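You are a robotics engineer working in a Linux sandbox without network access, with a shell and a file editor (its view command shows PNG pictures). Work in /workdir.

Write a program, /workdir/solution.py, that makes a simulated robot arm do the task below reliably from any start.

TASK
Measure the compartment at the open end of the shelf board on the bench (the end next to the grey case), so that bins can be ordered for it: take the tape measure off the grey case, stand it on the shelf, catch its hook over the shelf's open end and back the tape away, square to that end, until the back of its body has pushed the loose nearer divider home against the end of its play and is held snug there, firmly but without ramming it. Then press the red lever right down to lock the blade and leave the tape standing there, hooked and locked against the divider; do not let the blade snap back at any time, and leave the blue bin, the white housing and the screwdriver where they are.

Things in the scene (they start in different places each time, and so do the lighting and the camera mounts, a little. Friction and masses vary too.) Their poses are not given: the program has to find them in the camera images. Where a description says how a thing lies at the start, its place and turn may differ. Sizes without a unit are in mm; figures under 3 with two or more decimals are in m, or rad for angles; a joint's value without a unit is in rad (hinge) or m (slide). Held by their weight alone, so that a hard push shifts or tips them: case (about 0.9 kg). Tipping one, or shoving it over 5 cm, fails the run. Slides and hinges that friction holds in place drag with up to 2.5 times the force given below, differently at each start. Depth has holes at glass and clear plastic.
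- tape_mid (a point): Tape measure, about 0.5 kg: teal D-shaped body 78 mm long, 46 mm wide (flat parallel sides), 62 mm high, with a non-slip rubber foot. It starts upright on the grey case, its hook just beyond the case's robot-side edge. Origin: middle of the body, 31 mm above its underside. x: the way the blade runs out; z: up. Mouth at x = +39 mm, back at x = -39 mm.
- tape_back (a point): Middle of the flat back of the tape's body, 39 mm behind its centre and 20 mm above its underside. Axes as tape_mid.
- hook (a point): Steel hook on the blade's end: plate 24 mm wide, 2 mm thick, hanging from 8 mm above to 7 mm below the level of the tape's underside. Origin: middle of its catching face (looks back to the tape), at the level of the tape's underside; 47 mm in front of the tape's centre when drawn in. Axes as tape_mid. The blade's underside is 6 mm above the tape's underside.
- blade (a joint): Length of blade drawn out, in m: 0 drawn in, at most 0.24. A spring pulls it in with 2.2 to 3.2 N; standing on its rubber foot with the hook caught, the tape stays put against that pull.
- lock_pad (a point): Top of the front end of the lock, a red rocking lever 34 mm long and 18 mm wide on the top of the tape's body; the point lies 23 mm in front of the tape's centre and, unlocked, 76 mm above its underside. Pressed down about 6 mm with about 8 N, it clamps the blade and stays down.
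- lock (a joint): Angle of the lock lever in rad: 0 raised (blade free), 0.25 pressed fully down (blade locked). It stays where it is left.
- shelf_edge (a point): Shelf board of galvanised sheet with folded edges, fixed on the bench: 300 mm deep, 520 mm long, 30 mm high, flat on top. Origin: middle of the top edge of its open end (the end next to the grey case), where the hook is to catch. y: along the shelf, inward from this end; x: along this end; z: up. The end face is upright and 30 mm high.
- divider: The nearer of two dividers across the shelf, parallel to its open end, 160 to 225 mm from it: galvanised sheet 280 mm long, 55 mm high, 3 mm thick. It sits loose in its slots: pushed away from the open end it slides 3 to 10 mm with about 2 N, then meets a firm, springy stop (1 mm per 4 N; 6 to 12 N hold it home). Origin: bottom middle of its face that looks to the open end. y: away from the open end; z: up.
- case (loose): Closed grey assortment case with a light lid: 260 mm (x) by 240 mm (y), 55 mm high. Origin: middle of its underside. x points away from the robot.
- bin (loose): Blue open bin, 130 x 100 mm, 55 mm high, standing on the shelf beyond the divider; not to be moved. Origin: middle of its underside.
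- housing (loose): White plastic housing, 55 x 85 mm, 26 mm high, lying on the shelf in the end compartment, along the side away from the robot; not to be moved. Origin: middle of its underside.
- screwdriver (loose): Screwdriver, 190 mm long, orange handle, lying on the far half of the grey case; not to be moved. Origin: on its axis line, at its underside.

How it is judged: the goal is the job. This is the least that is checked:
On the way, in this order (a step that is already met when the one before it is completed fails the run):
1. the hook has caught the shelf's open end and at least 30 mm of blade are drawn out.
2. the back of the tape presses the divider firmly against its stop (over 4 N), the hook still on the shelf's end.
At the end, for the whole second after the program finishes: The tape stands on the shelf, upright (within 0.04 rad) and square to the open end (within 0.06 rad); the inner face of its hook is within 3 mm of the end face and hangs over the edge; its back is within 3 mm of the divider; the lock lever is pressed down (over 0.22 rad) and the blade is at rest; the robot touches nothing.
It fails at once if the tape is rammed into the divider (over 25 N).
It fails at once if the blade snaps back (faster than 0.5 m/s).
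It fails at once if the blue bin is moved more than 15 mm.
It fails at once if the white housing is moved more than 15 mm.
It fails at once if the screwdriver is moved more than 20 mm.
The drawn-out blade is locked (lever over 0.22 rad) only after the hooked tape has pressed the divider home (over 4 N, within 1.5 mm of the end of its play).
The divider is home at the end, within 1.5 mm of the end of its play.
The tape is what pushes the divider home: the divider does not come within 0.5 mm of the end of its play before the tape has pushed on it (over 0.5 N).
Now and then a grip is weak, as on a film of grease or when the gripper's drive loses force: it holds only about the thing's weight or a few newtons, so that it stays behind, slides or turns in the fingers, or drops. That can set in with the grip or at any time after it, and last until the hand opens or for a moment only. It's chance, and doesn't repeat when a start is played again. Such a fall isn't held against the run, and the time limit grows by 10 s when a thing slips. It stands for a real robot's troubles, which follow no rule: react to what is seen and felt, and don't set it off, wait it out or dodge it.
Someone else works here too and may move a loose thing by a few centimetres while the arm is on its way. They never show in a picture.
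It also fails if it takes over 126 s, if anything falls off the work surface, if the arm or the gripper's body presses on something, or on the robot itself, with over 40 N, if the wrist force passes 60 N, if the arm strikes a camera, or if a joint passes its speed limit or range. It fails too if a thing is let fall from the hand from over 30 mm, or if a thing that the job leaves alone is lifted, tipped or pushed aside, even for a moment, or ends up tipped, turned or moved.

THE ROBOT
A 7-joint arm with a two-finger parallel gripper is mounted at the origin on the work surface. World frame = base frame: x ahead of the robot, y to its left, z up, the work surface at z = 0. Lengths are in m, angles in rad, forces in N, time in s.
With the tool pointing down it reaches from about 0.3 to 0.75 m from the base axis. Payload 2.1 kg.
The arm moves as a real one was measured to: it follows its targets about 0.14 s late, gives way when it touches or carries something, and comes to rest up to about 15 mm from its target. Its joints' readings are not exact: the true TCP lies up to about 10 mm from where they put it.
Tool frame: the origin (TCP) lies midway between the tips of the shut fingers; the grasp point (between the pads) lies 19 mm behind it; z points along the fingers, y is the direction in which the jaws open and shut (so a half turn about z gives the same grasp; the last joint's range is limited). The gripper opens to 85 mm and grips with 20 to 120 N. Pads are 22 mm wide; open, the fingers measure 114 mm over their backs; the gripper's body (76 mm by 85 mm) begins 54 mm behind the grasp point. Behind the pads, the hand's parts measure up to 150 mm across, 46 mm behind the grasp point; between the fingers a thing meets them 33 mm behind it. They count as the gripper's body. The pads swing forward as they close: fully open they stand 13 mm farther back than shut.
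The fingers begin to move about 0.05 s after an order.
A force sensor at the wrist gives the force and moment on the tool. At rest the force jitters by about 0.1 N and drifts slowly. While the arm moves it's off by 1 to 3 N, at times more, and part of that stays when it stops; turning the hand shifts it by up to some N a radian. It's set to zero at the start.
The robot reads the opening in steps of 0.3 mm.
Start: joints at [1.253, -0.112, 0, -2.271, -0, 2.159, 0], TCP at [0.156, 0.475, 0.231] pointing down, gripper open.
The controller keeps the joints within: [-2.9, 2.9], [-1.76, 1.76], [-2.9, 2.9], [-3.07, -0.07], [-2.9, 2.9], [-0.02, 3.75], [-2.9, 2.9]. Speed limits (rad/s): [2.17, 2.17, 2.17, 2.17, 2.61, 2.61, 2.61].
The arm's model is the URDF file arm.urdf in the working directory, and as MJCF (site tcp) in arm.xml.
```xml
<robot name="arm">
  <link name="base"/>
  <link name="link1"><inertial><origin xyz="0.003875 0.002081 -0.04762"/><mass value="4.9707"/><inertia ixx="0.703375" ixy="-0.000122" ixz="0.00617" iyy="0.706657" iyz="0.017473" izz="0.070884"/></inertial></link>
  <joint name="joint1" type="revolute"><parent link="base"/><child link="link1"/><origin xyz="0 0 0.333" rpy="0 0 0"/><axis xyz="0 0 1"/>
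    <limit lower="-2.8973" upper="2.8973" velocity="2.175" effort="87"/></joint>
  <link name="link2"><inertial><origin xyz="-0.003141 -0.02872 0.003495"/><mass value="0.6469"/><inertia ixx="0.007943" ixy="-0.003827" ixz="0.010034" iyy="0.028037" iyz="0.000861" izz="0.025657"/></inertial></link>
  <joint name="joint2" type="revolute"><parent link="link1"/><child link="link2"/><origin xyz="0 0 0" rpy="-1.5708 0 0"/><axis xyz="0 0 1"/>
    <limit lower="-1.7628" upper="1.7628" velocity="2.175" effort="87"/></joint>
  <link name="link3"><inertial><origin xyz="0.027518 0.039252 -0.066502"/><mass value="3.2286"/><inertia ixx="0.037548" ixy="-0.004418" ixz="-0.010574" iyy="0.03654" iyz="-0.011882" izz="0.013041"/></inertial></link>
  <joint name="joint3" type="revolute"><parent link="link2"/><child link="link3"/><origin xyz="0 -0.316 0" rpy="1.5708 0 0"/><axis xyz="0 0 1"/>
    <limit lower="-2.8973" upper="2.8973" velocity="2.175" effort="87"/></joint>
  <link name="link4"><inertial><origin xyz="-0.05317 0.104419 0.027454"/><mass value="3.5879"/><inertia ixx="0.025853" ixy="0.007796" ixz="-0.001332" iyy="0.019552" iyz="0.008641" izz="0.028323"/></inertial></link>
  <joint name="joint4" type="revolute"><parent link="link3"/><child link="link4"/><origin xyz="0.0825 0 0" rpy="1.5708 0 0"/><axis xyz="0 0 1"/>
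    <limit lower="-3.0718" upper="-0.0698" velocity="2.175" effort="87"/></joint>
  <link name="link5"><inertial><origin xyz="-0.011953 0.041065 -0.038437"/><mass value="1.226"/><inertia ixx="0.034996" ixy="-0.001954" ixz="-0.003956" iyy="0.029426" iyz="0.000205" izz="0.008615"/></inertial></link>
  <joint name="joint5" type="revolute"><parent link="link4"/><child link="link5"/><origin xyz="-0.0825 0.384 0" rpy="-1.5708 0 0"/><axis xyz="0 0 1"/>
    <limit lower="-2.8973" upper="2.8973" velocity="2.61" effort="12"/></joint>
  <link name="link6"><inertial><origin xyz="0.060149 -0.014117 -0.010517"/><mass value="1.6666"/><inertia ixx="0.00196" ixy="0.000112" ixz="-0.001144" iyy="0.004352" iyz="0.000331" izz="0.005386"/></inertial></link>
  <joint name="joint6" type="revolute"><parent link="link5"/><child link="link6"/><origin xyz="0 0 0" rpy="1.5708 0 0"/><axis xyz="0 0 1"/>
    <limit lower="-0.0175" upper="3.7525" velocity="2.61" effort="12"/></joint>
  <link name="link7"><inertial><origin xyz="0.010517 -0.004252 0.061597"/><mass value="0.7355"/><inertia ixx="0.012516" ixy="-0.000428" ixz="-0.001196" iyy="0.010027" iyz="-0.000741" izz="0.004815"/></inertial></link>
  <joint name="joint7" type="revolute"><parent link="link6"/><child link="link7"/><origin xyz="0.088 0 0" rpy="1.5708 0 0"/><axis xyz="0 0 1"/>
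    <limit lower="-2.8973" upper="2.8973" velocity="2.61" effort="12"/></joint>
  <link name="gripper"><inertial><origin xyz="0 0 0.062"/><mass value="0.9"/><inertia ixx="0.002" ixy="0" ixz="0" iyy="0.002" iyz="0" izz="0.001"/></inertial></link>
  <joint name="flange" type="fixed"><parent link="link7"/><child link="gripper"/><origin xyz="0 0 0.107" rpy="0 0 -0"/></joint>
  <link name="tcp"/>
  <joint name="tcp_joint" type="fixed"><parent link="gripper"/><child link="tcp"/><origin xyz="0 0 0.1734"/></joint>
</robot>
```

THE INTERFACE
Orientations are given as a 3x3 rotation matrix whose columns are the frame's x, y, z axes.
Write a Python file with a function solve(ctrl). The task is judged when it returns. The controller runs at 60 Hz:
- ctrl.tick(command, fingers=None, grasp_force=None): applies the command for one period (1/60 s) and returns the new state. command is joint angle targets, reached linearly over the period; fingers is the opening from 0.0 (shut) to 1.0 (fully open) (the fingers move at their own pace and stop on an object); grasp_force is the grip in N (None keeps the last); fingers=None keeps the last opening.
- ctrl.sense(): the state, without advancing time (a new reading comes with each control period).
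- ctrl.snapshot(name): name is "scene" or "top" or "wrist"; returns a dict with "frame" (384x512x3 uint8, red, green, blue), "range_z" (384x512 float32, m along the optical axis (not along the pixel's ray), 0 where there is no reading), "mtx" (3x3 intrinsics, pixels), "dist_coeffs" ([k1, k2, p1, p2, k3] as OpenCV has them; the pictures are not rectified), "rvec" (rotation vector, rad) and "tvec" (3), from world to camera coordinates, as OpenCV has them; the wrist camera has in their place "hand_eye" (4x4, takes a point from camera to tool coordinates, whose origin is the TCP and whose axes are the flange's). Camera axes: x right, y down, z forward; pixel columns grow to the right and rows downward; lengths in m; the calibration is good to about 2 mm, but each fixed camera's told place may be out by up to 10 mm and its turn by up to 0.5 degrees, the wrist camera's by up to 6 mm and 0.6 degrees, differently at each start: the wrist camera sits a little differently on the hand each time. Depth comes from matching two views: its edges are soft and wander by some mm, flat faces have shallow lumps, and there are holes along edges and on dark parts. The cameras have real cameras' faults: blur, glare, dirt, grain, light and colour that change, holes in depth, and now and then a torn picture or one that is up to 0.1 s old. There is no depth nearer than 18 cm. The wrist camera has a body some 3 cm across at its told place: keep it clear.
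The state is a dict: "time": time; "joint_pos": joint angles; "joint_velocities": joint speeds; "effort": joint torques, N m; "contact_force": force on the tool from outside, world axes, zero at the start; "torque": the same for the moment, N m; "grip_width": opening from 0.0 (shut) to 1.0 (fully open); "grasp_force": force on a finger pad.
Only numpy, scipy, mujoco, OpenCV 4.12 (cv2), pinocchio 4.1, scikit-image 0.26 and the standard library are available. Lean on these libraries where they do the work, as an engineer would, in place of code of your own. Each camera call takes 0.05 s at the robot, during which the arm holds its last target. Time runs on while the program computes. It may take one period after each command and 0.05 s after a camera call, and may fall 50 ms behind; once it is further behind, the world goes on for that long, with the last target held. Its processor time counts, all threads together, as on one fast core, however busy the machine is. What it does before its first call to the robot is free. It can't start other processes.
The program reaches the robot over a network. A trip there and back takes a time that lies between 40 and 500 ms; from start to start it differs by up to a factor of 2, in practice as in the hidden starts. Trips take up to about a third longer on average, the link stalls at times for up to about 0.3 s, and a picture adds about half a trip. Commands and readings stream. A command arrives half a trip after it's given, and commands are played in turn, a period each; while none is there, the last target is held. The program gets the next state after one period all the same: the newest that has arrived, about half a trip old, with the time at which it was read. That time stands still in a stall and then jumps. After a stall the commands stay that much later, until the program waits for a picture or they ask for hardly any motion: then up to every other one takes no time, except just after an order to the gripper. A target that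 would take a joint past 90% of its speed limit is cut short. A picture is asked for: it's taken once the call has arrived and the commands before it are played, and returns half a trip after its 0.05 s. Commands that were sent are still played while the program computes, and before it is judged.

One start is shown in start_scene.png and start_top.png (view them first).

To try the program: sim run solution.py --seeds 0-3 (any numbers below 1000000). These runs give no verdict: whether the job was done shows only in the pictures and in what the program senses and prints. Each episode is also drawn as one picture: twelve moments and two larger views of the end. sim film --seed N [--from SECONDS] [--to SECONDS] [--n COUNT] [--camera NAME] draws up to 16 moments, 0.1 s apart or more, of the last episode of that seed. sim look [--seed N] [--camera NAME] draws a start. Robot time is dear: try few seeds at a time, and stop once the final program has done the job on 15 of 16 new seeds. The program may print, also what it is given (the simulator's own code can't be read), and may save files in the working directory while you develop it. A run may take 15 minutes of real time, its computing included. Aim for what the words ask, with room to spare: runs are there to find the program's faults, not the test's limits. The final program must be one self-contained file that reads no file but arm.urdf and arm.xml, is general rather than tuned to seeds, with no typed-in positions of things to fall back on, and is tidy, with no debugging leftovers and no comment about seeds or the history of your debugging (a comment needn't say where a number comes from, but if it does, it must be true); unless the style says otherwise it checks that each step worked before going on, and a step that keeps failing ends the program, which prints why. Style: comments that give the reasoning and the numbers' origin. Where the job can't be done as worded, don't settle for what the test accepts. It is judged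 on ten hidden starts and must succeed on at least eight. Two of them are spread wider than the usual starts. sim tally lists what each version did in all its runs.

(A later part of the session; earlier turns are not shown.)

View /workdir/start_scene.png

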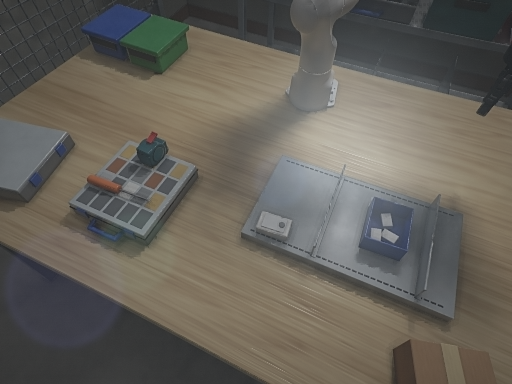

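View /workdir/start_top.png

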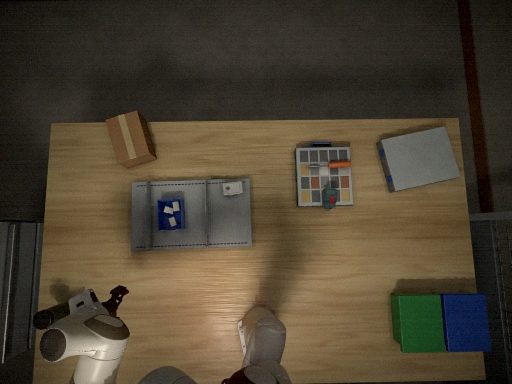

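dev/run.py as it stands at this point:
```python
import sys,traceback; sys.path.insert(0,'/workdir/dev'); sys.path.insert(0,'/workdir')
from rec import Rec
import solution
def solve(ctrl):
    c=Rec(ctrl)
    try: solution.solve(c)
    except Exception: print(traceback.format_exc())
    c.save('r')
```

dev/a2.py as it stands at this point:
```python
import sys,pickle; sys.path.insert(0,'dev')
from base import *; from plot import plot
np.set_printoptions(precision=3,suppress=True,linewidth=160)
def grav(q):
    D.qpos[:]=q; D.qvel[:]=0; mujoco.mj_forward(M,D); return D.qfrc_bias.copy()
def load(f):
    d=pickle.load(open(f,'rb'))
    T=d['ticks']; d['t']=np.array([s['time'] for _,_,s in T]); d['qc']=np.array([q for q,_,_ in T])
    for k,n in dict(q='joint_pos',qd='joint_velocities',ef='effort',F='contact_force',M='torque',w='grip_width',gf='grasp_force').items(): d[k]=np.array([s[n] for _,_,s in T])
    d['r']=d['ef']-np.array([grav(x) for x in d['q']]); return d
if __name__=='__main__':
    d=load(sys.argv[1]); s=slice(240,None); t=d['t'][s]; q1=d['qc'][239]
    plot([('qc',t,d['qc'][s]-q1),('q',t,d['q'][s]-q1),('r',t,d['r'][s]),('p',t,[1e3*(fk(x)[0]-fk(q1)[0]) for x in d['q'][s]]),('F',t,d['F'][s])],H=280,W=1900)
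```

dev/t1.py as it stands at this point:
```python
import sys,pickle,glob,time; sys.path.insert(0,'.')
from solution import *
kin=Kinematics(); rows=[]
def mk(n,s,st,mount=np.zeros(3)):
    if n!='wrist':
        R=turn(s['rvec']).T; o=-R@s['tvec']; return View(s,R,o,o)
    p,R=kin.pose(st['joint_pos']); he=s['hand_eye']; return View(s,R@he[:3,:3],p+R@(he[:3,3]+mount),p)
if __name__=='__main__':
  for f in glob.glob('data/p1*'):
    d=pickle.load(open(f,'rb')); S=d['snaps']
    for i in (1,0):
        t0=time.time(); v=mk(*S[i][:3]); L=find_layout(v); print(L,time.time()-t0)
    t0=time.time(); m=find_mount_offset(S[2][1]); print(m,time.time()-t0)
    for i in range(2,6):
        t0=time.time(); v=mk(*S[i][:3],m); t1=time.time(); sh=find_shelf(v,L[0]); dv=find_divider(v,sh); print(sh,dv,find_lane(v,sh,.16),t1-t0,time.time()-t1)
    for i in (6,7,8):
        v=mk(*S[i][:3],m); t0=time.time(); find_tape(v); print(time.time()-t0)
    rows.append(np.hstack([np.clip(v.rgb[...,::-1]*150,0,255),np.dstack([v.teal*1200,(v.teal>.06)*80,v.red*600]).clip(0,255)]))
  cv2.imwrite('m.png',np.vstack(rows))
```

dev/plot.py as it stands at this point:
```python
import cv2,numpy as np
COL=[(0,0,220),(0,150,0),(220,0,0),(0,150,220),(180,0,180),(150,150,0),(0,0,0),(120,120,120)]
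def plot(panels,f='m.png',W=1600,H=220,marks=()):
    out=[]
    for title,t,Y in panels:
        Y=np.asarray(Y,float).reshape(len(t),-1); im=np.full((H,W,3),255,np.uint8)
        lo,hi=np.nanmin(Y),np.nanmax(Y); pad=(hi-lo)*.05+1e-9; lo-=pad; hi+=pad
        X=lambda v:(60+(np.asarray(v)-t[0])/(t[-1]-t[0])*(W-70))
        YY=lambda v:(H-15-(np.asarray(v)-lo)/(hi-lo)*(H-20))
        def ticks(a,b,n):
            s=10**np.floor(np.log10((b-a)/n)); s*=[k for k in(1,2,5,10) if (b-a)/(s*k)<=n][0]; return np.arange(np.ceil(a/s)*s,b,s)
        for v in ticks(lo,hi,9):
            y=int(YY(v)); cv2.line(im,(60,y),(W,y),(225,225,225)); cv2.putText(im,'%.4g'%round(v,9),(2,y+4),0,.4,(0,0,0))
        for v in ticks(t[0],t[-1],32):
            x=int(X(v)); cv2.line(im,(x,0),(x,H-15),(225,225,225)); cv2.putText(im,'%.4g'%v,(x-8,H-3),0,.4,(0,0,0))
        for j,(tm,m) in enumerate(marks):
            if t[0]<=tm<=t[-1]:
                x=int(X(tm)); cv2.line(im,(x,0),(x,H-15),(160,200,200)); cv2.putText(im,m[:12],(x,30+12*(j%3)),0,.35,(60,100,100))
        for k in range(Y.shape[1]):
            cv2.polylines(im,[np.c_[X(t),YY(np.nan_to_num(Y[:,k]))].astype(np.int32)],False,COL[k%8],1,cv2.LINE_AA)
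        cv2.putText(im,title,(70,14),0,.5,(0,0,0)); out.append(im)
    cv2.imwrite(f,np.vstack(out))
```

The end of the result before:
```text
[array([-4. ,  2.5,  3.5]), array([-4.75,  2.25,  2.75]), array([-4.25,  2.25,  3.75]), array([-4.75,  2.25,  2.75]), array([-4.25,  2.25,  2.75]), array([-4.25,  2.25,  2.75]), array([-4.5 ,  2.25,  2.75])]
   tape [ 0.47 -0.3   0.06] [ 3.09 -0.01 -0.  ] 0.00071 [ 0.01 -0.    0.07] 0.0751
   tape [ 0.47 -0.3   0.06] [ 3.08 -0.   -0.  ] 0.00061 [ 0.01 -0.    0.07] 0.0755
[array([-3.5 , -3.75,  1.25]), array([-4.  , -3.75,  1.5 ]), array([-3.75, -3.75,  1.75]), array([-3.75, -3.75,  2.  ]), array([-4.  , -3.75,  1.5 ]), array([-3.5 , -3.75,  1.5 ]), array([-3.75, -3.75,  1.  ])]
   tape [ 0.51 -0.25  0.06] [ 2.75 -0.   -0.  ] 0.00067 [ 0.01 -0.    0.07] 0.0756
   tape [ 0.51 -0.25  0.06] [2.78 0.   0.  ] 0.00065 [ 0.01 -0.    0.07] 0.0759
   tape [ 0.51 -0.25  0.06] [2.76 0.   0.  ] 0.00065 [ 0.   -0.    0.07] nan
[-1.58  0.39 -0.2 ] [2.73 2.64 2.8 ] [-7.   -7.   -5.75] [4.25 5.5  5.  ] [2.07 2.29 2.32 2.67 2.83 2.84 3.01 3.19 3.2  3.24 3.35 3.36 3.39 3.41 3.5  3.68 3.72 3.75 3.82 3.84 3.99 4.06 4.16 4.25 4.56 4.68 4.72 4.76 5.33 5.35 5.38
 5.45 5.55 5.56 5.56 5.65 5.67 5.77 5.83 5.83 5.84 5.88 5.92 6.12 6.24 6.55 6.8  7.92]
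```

```bash
cd /workdir; sim run dev/run.py --seeds 0-1
```

```text
seed 0: ran (62.1 s, 0.53 s of it while the program computed)
  peaks (forces smoothed over 0.04 s; joint_speed as a share of its limit): {'wrist_N': 23.43, 'joint_speed': 0.56}
  printed:
       err [ 1.1 -2.1 -1.5] [-0.0015  0.0008 -0.0013]
       4.9 s  shelf Shelf(edge=array([ 0.59918663, -0.11645593,  0.02857834]), inward=array([0.1462781 , 0.98924351, 0.        ])) divider 0.2138 lane 0.000 mount [-0.0045   0.00225  0.003  ]
       err [-0.3 -1.  -0.1] [-0.0001  0.0011 -0.0004]
       tape [ 0.4662 -0.2979  0.0535] [ 3.115e+00 -2.000e-03  6.000e-03] 0.00067 [ 0.0146 -0.      0.0724] 0.0755
       err [-0.5 -1.  -0.1] [-0.      0.0007 -0.0008]
       tape [ 0.4658 -0.2986  0.0534] [ 3.068 -0.004  0.004] 0.00066 [ 0.015  -0.0001  0.0724] 0.0755
       err [ 0.1 -0.5 -0.7] [-0.0003  0.0013  0.0002]
      14.0 s  at grasp [-0.0038  0.0004  0.    ]
       err [ 0.3  0.3 -0.3] [0.0002 0.0014 0.0012]
      15.7 s  gripped 0.0442 103.0 [228.45694665 244.01637612]
      17.7 s  lifted 5.95
       err [ 1.3  2.1 -0.3] [ 0.0021 -0.0006  0.0004]
      21.1 s  lever [-0.02  0.15] 102.3
      21.1 s  shelf Shelf(edge=array([ 0.59773888, -0.11690099,  0.02847248]), inward=array([0.14346881, 0.98965484, 0.        ]))
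      26.2 s  touched [0.0008 0.0001 0.0003] 2.57
       err [0.6 2.1 0.4] [ 0.0003 -0.0005  0.0008]
      29.9 s  lever [0.1  0.69] 102.9
      29.9 s  drawn [0.0837 0.001 ] [-0.7  -3.11 -4.97]
       err [0.4 0.9 0.4] [ 0.0014 -0.0004  0.0004]
      34.8 s  lever [0.1  0.59] 102.8
      34.8 s  drawn [0.168 0.001] [-0.66 -3.2  -4.15]
       err [ 0.  -3.2  0.7] [ 0.0016  0.0006 -0.0002]
      43.5 s  lever [0.05 0.41] 102.9
      43.5 s  home [0.1856 0.0011] [ -2.03 -10.85  -4.69] drag 2.86
      46.4 s  let go
       err [-0.2  0.5  3.3] [ 0.0005 -0.0012  0.0004]
       tape [0.6258 0.0636 0.0286] [-1.703  0.006  0.002] 0.00062 [ 0.0145 -0.0006  0.0727] 0.0755
      49.1 s  stands [0.1823 0.0018]
      51.4 s  press
      57.0 s  pressed [-0.0004 -0.0042 -0.009 ] [-1.87 -2.55 23.67]
       err [-0.6  1.9  2.9] [ 0.0004 -0.0011  0.0012]
       tape [0.6252 0.0637 0.0284] [-1.69  -0.005  0.003] 0.00063 [0.0156 0.     0.0683] 0.0689
      60.5 s  stands [0.183  0.0011]
    saved data/r_4858216.pkl
seed 1: ran (59.28 s, 0.48 s of it while the program computed)
  peaks (forces smoothed over 0.04 s; joint_speed as a share of its limit): {'wrist_N': 23.81, 'joint_speed': 0.61}
  printed:
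       err [ 2.  -2.4 -2. ] [-0.0007  0.0016 -0.0015]
       4.2 s  shelf Shelf(edge=array([ 0.58264474, -0.02143669,  0.02855608]), inward=array([-0.13221692,  0.99122081, -0.        ])) divider 0.1851 lane 0.000 mount [-0.004   -0.00375  0.0015 ]
       err [-0.4 -1.4 -0.6] [-0.0001  0.0009 -0.0006]
       tape [ 0.51   -0.2487  0.0535] [ 2.753  0.    -0.006] 0.00065 [0.0142 0.0006 0.072 ] 0.0756
       err [-0.2 -0.7 -0.4] [ 0.0002  0.0013 -0.0001]
       tape [ 0.5095 -0.2487  0.0536] [ 2.759  0.006 -0.003] 0.00069 [ 0.0137 -0.0002  0.0723] 0.0757
       err [-0.1 -0.7 -1.3] [-0.0001  0.0018 -0.0004]
      12.9 s  at grasp [-0.003  0.001  0.   ]
       err [ 0.2  0.2 -0.8] [0.0004 0.0015 0.0009]
      14.5 s  gripped 0.0445 102.8 [216.77565125 243.42690058]
      16.3 s  lifted 5.44
       err [0.2 1.1 0.2] [ 0.0019 -0.     -0.0003]
      20.5 s  lever [ 0.2  -0.13] 102.2
      20.5 s  shelf Shelf(edge=array([ 0.58085695, -0.02286277,  0.02861064]), inward=array([-0.13365777,  0.99102755,  0.        ]))
      25.4 s  touched [ 0.0002 -0.0001  0.0003] 1.86
       err [0.9 0.4 0.3] [-0.0006 -0.0007 -0.0002]
      29.0 s  lever [0.26 0.02] 102.7
      29.0 s  drawn [0.0834 0.0012] [ 0.62 -2.36 -4.36]
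       err [0.8 0.  0.8] [-0.0007 -0.0018  0.    ]
      32.7 s  lever [0.22 0.18] 102.7
      32.7 s  drawn [0.1396 0.001 ] [ 0.43 -2.12 -4.25]
       err [ 1.4 -3.9  0.9] [-0.0008 -0.0016 -0.0011]
      41.5 s  lever [0.12 0.21] 102.7
      41.5 s  home [0.1583 0.0011] [  1.64 -10.7   -3.81] drag 2.30
      44.2 s  let go
       err [0.  0.4 3.7] [ 0.0009 -0.0015  0.0003]
       tape [0.5606 0.1317 0.0288] [-1.406  0.007  0.007] 0.00061 [ 0.0142 -0.0002  0.0721] 0.0756
      46.8 s  stands [0.1555 0.0002]
      48.9 s  press
      54.4 s  pressed [ 0.0004 -0.0043 -0.0091] [-2.16 -2.36 23.72]
       err [-0.6  1.7  3.4] [ 0.0008 -0.0015  0.0011]
       tape [0.5602 0.1318 0.0286] [-1.404  0.005  0.003] 0.00064 [ 0.0151 -0.      0.0683] 0.0693
      57.7 s  stands [1.558e-01 1.000e-04]
    saved data/r_148494.pkl
seed 0 drawn, picture: /workdir/pics/film_7_0.png
seed 1 drawn, picture: /workdir/pics/film_7_1.png
2 run
```

```bash
cd /workdir; cat > dev/a3.py <<'E'
import sys; sys.path.insert(0,'dev')
from a2 import *
d=load(sys.argv[1]); t=d['t']; t0,t1=(float(sys.argv[2]),float(sys.argv[3])) if len(sys.argv)>2 else (0,200)
s=(t>=t0)&(t<=t1); P=[fk(q) for q in d['q'][s]]; p=np.array([a for a,_ in P]); R=np.array([b for _,b in P])
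marks=[(t[min(k,len(t)-1)],m) for k,m in d['marks']]
pitch=np.arcsin(R[:,2,0]); roll=np.arcsin(R[:,2,1]); t=t[s]
plot([('xy mm',t,(p[:,:2]-p[0,:2])*1e3),('z mm',t,p[:,2]*1e3),('nose-down, roll',t,np.c_[pitch,roll]),('F',t,d['F'][s]),('M',t,d['M'][s]),('w mm, gf',t,np.c_[d['w'][s]*85,d['gf'][s]])],marks=marks,f='m.png')
W=[(x[2]['time'],x[1]['frame'][...,::-1].copy()) for x in d['snaps'] if x[0]=='wrist' and t0<=x[2]['time']<=t1][:16]
for tt,im in W: cv2.putText(im,'%.1f'%tt,(5,20),0,.7,(0,0,255),2)
W=[im for _,im in W]
while len(W)%4: W.append(W[0]*0)
if W: cv2.imwrite('w.png',np.vstack([np.hstack(W[i:i+4]) for i in range(0,len(W),4)]))
E
python dev/a3.py data/r_4858216.pkl 13 62
```

View /workdir/m.png

View /workdir/w.png

View /workdir/pics/film_7_0.png

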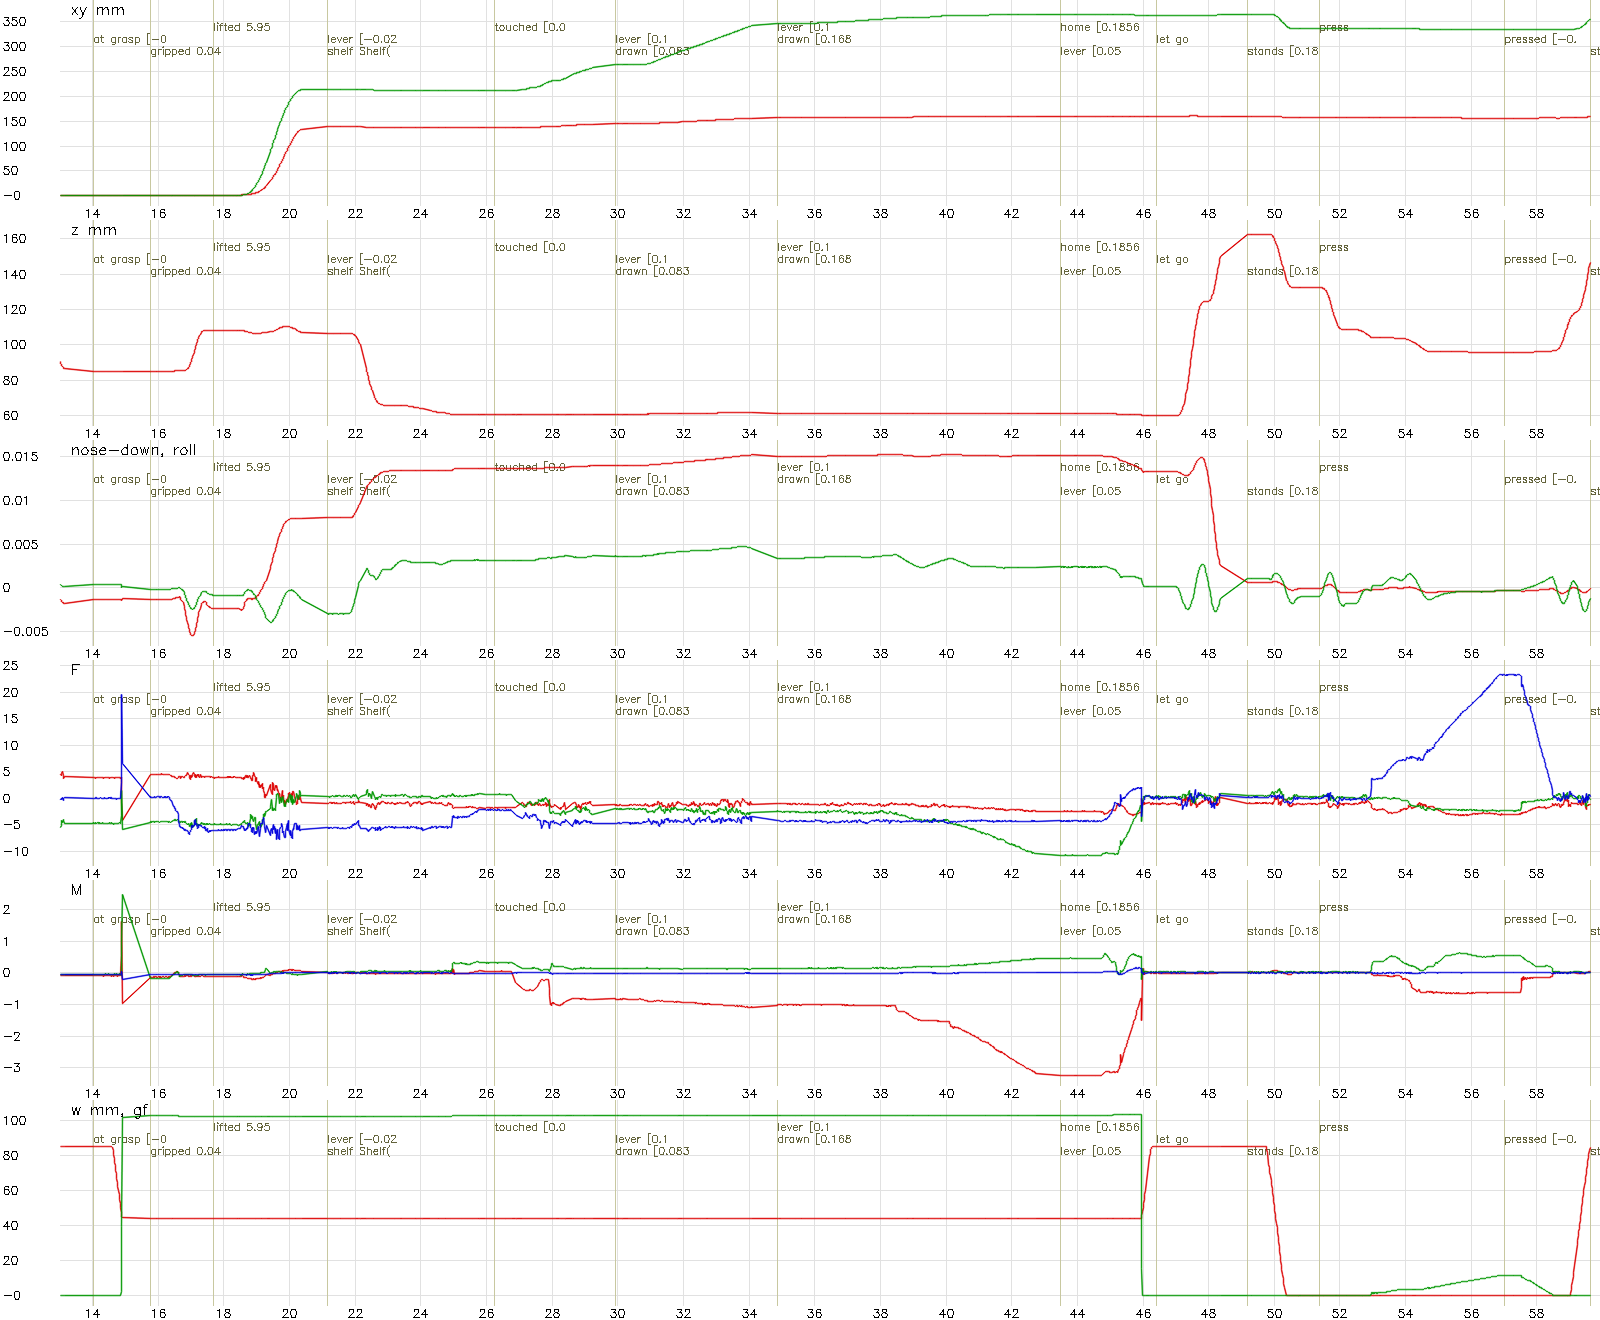

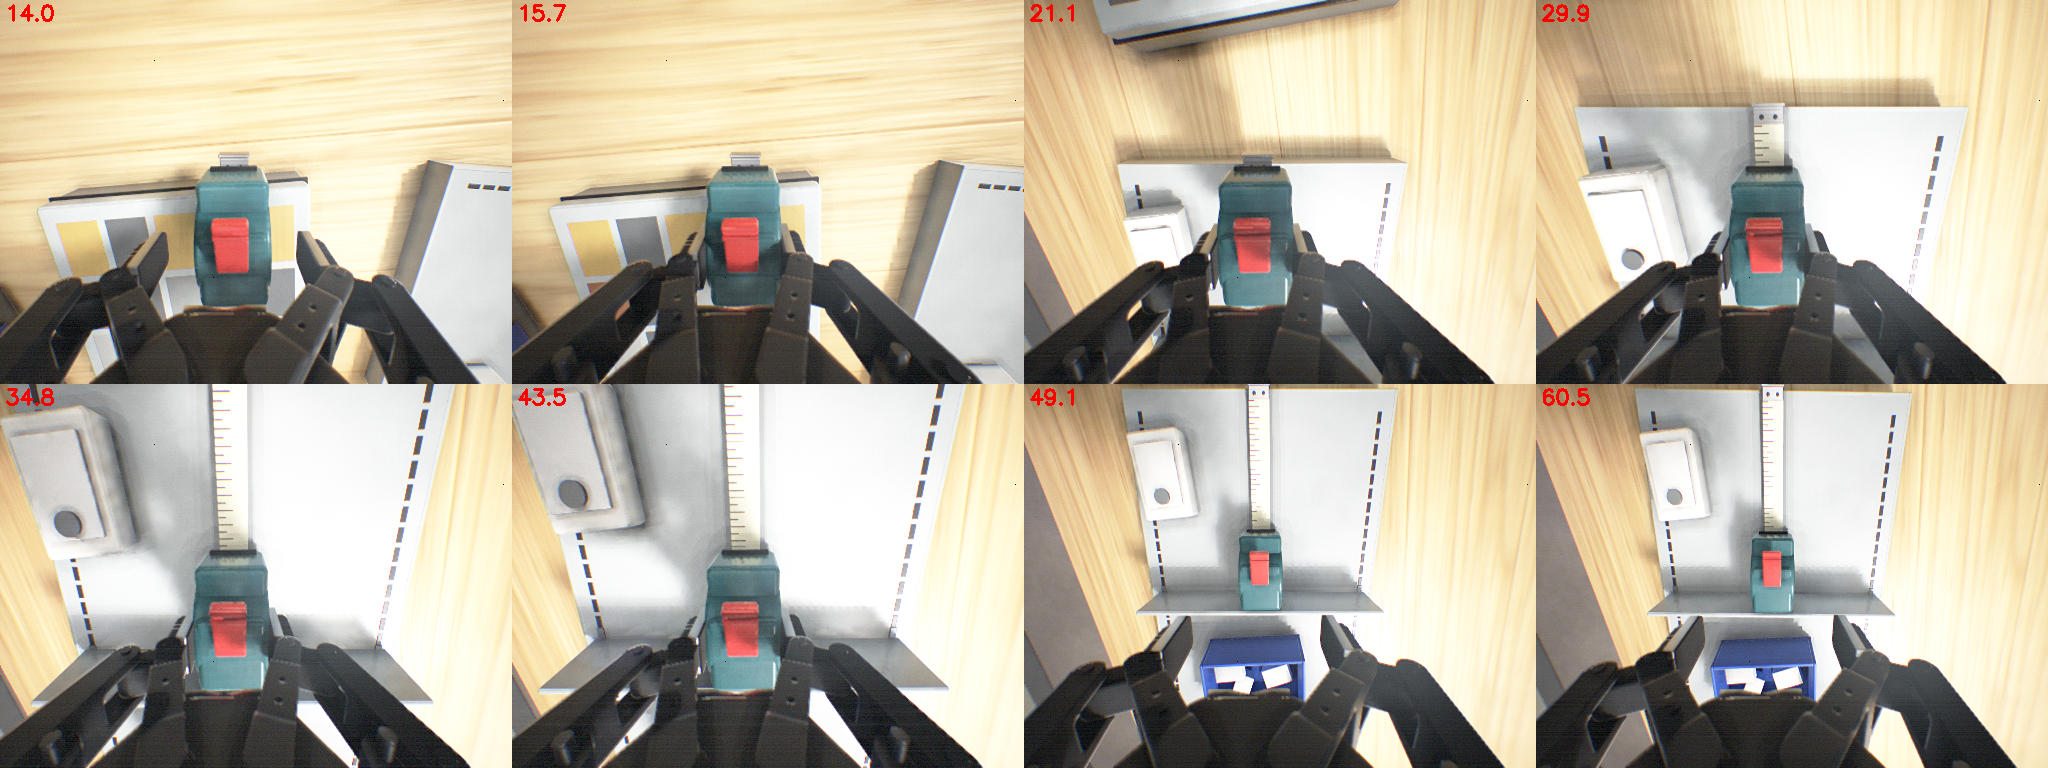

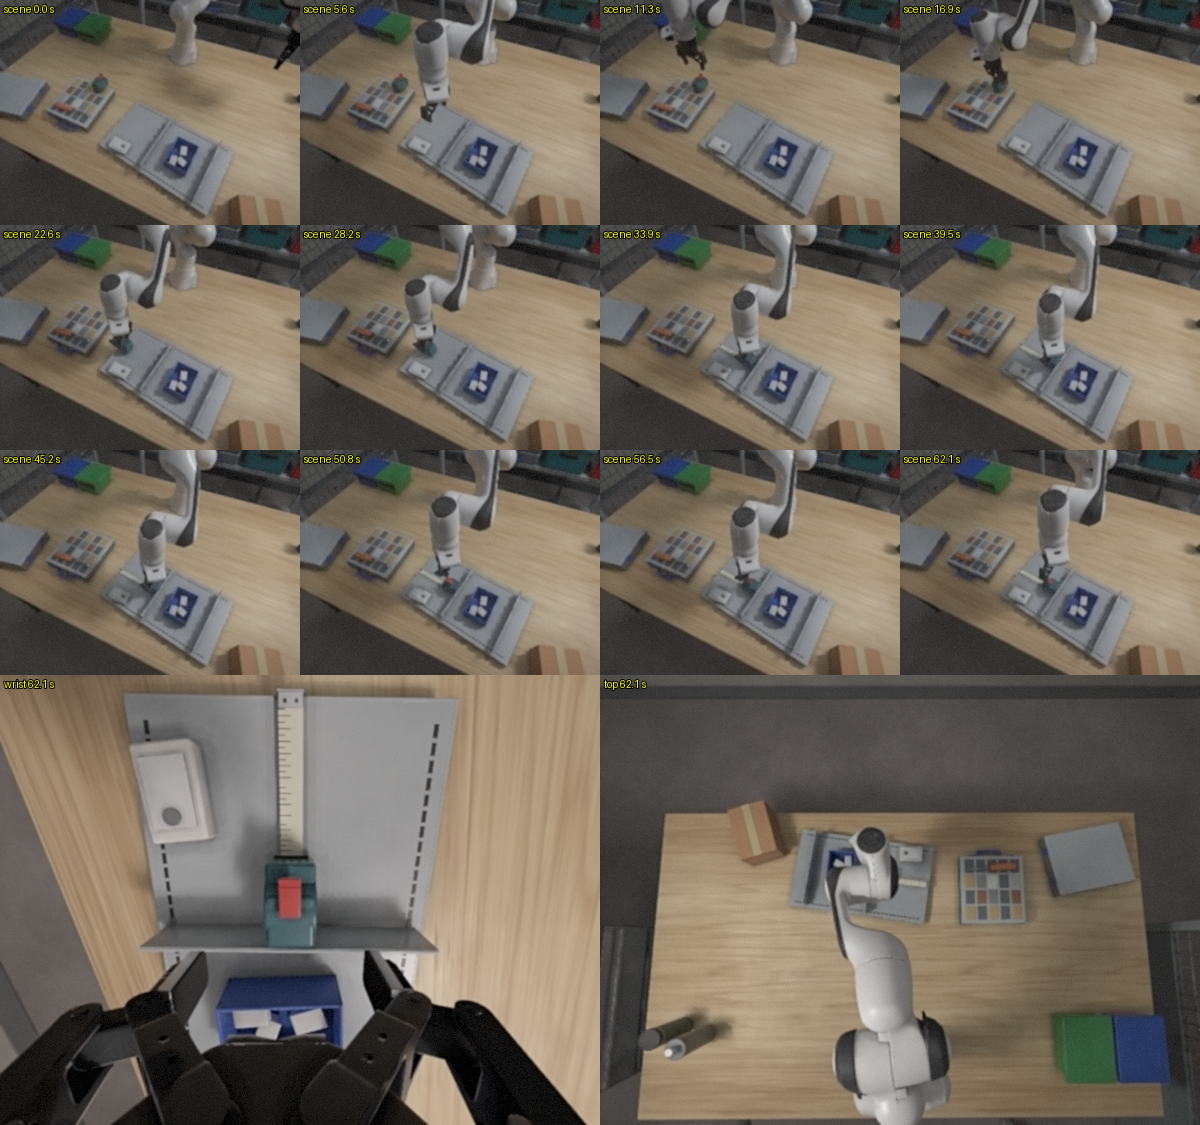

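```bash
cd /workdir; cat > dev/t4.py <<'E'
import sys; sys.path.insert(0,'dev')
from t1 import *
import a2; from plot import plot
np.set_printoptions(precision=4,suppress=True,linewidth=160)
pan=[]
for f in sys.argv[1:]:
    d=a2.load(f); S=d['snaps']; m=find_mount_offset(S[1][1]); sh=find_layout(mk(*S[0][:3]))[0]; v=mk(*S[2][:3],m); sh=find_shelf(v,sh); print('div0',find_divider(v,sh))
    for x in S[-2:]:
        v=mk(*x[:3],m); tp=find_tape(v); s,t=sh.coords(v.points); ab=v.height-.03; ts=sh.coords(tp.p)
        face=s[(ab>.012)&(ab<.042)&(abs(t)>.035)&(abs(t)<.07)&(s>.14)&(s<.26)]
        s2=find_shelf(v,sh)
        print('back',ts[0]+.039,'div',np.median(face),len(face),'blade',np.median(ab[(abs(t-ts[1])<.006)&(s>.01)&(s<.05)&v.valid]), 'edge',s2 and sh.coords(s2.edge))
    k0=[k for k,mm in d['marks'] if mm.startswith('drawn')][-1]; k1=[k for k,mm in d['marks'] if mm.startswith('let go')][0]
    p=np.array([kin.pose(q)[0] for q in d['q'][k0:k1]]); s=sh.coords(p)[0]*1e3+39; t=d['t'][k0:k1]
    pan+=[('s back',t,s),('F',t,np.c_[-d['F'][k0:k1]@sh.inward,d['F'][k0:k1,2]])]
plot(pan,H=300)
E
python dev/t4.py data/r_4858216.pkl data/r_148494.pkl
```

View /workdir/m.png

```text
div0 0.21383082820151317
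   tape [0.6258 0.0636 0.0286] [-1.703  0.006  0.002] 0.00062 [ 0.0145 -0.0006  0.0727] 0.0755
back 0.22067360764706093 div 0.2194370112083715 598 blade 0.006937749413760137 edge (np.float64(-0.000702364300227428), np.float64(0.0005792684499638191))
   tape [0.6252 0.0637 0.0284] [-1.69  -0.005  0.003] 0.00063 [0.0156 0.     0.0683] 0.0689
back 0.22131962377394088 div 0.21944742084234492 628 blade 0.007723158363415986 edge (np.float64(-0.0005817257523174999), np.float64(0.0006810651081835644))
div0 0.1850552248961815
   tape [0.5606 0.1317 0.0288] [-1.406  0.007  0.007] 0.00061 [ 0.0142 -0.0002  0.0721] 0.0756
back 0.19332243618939507 div 0.19182090019089157 573 blade 0.007273125802325253 edge (np.float64(-0.0011254222537386783), np.float64(7.884480630344516e-05))
   tape [0.5602 0.1318 0.0286] [-1.404  0.005  0.003] 0.00064 [ 0.0151 -0.      0.0683] 0.0693
back 0.19360152228886632 div 0.19201437944922145 578 blade 0.0077033860770905835 edge (np.float64(-0.001092148668664861), np.float64(0.00013539784264183198))
```

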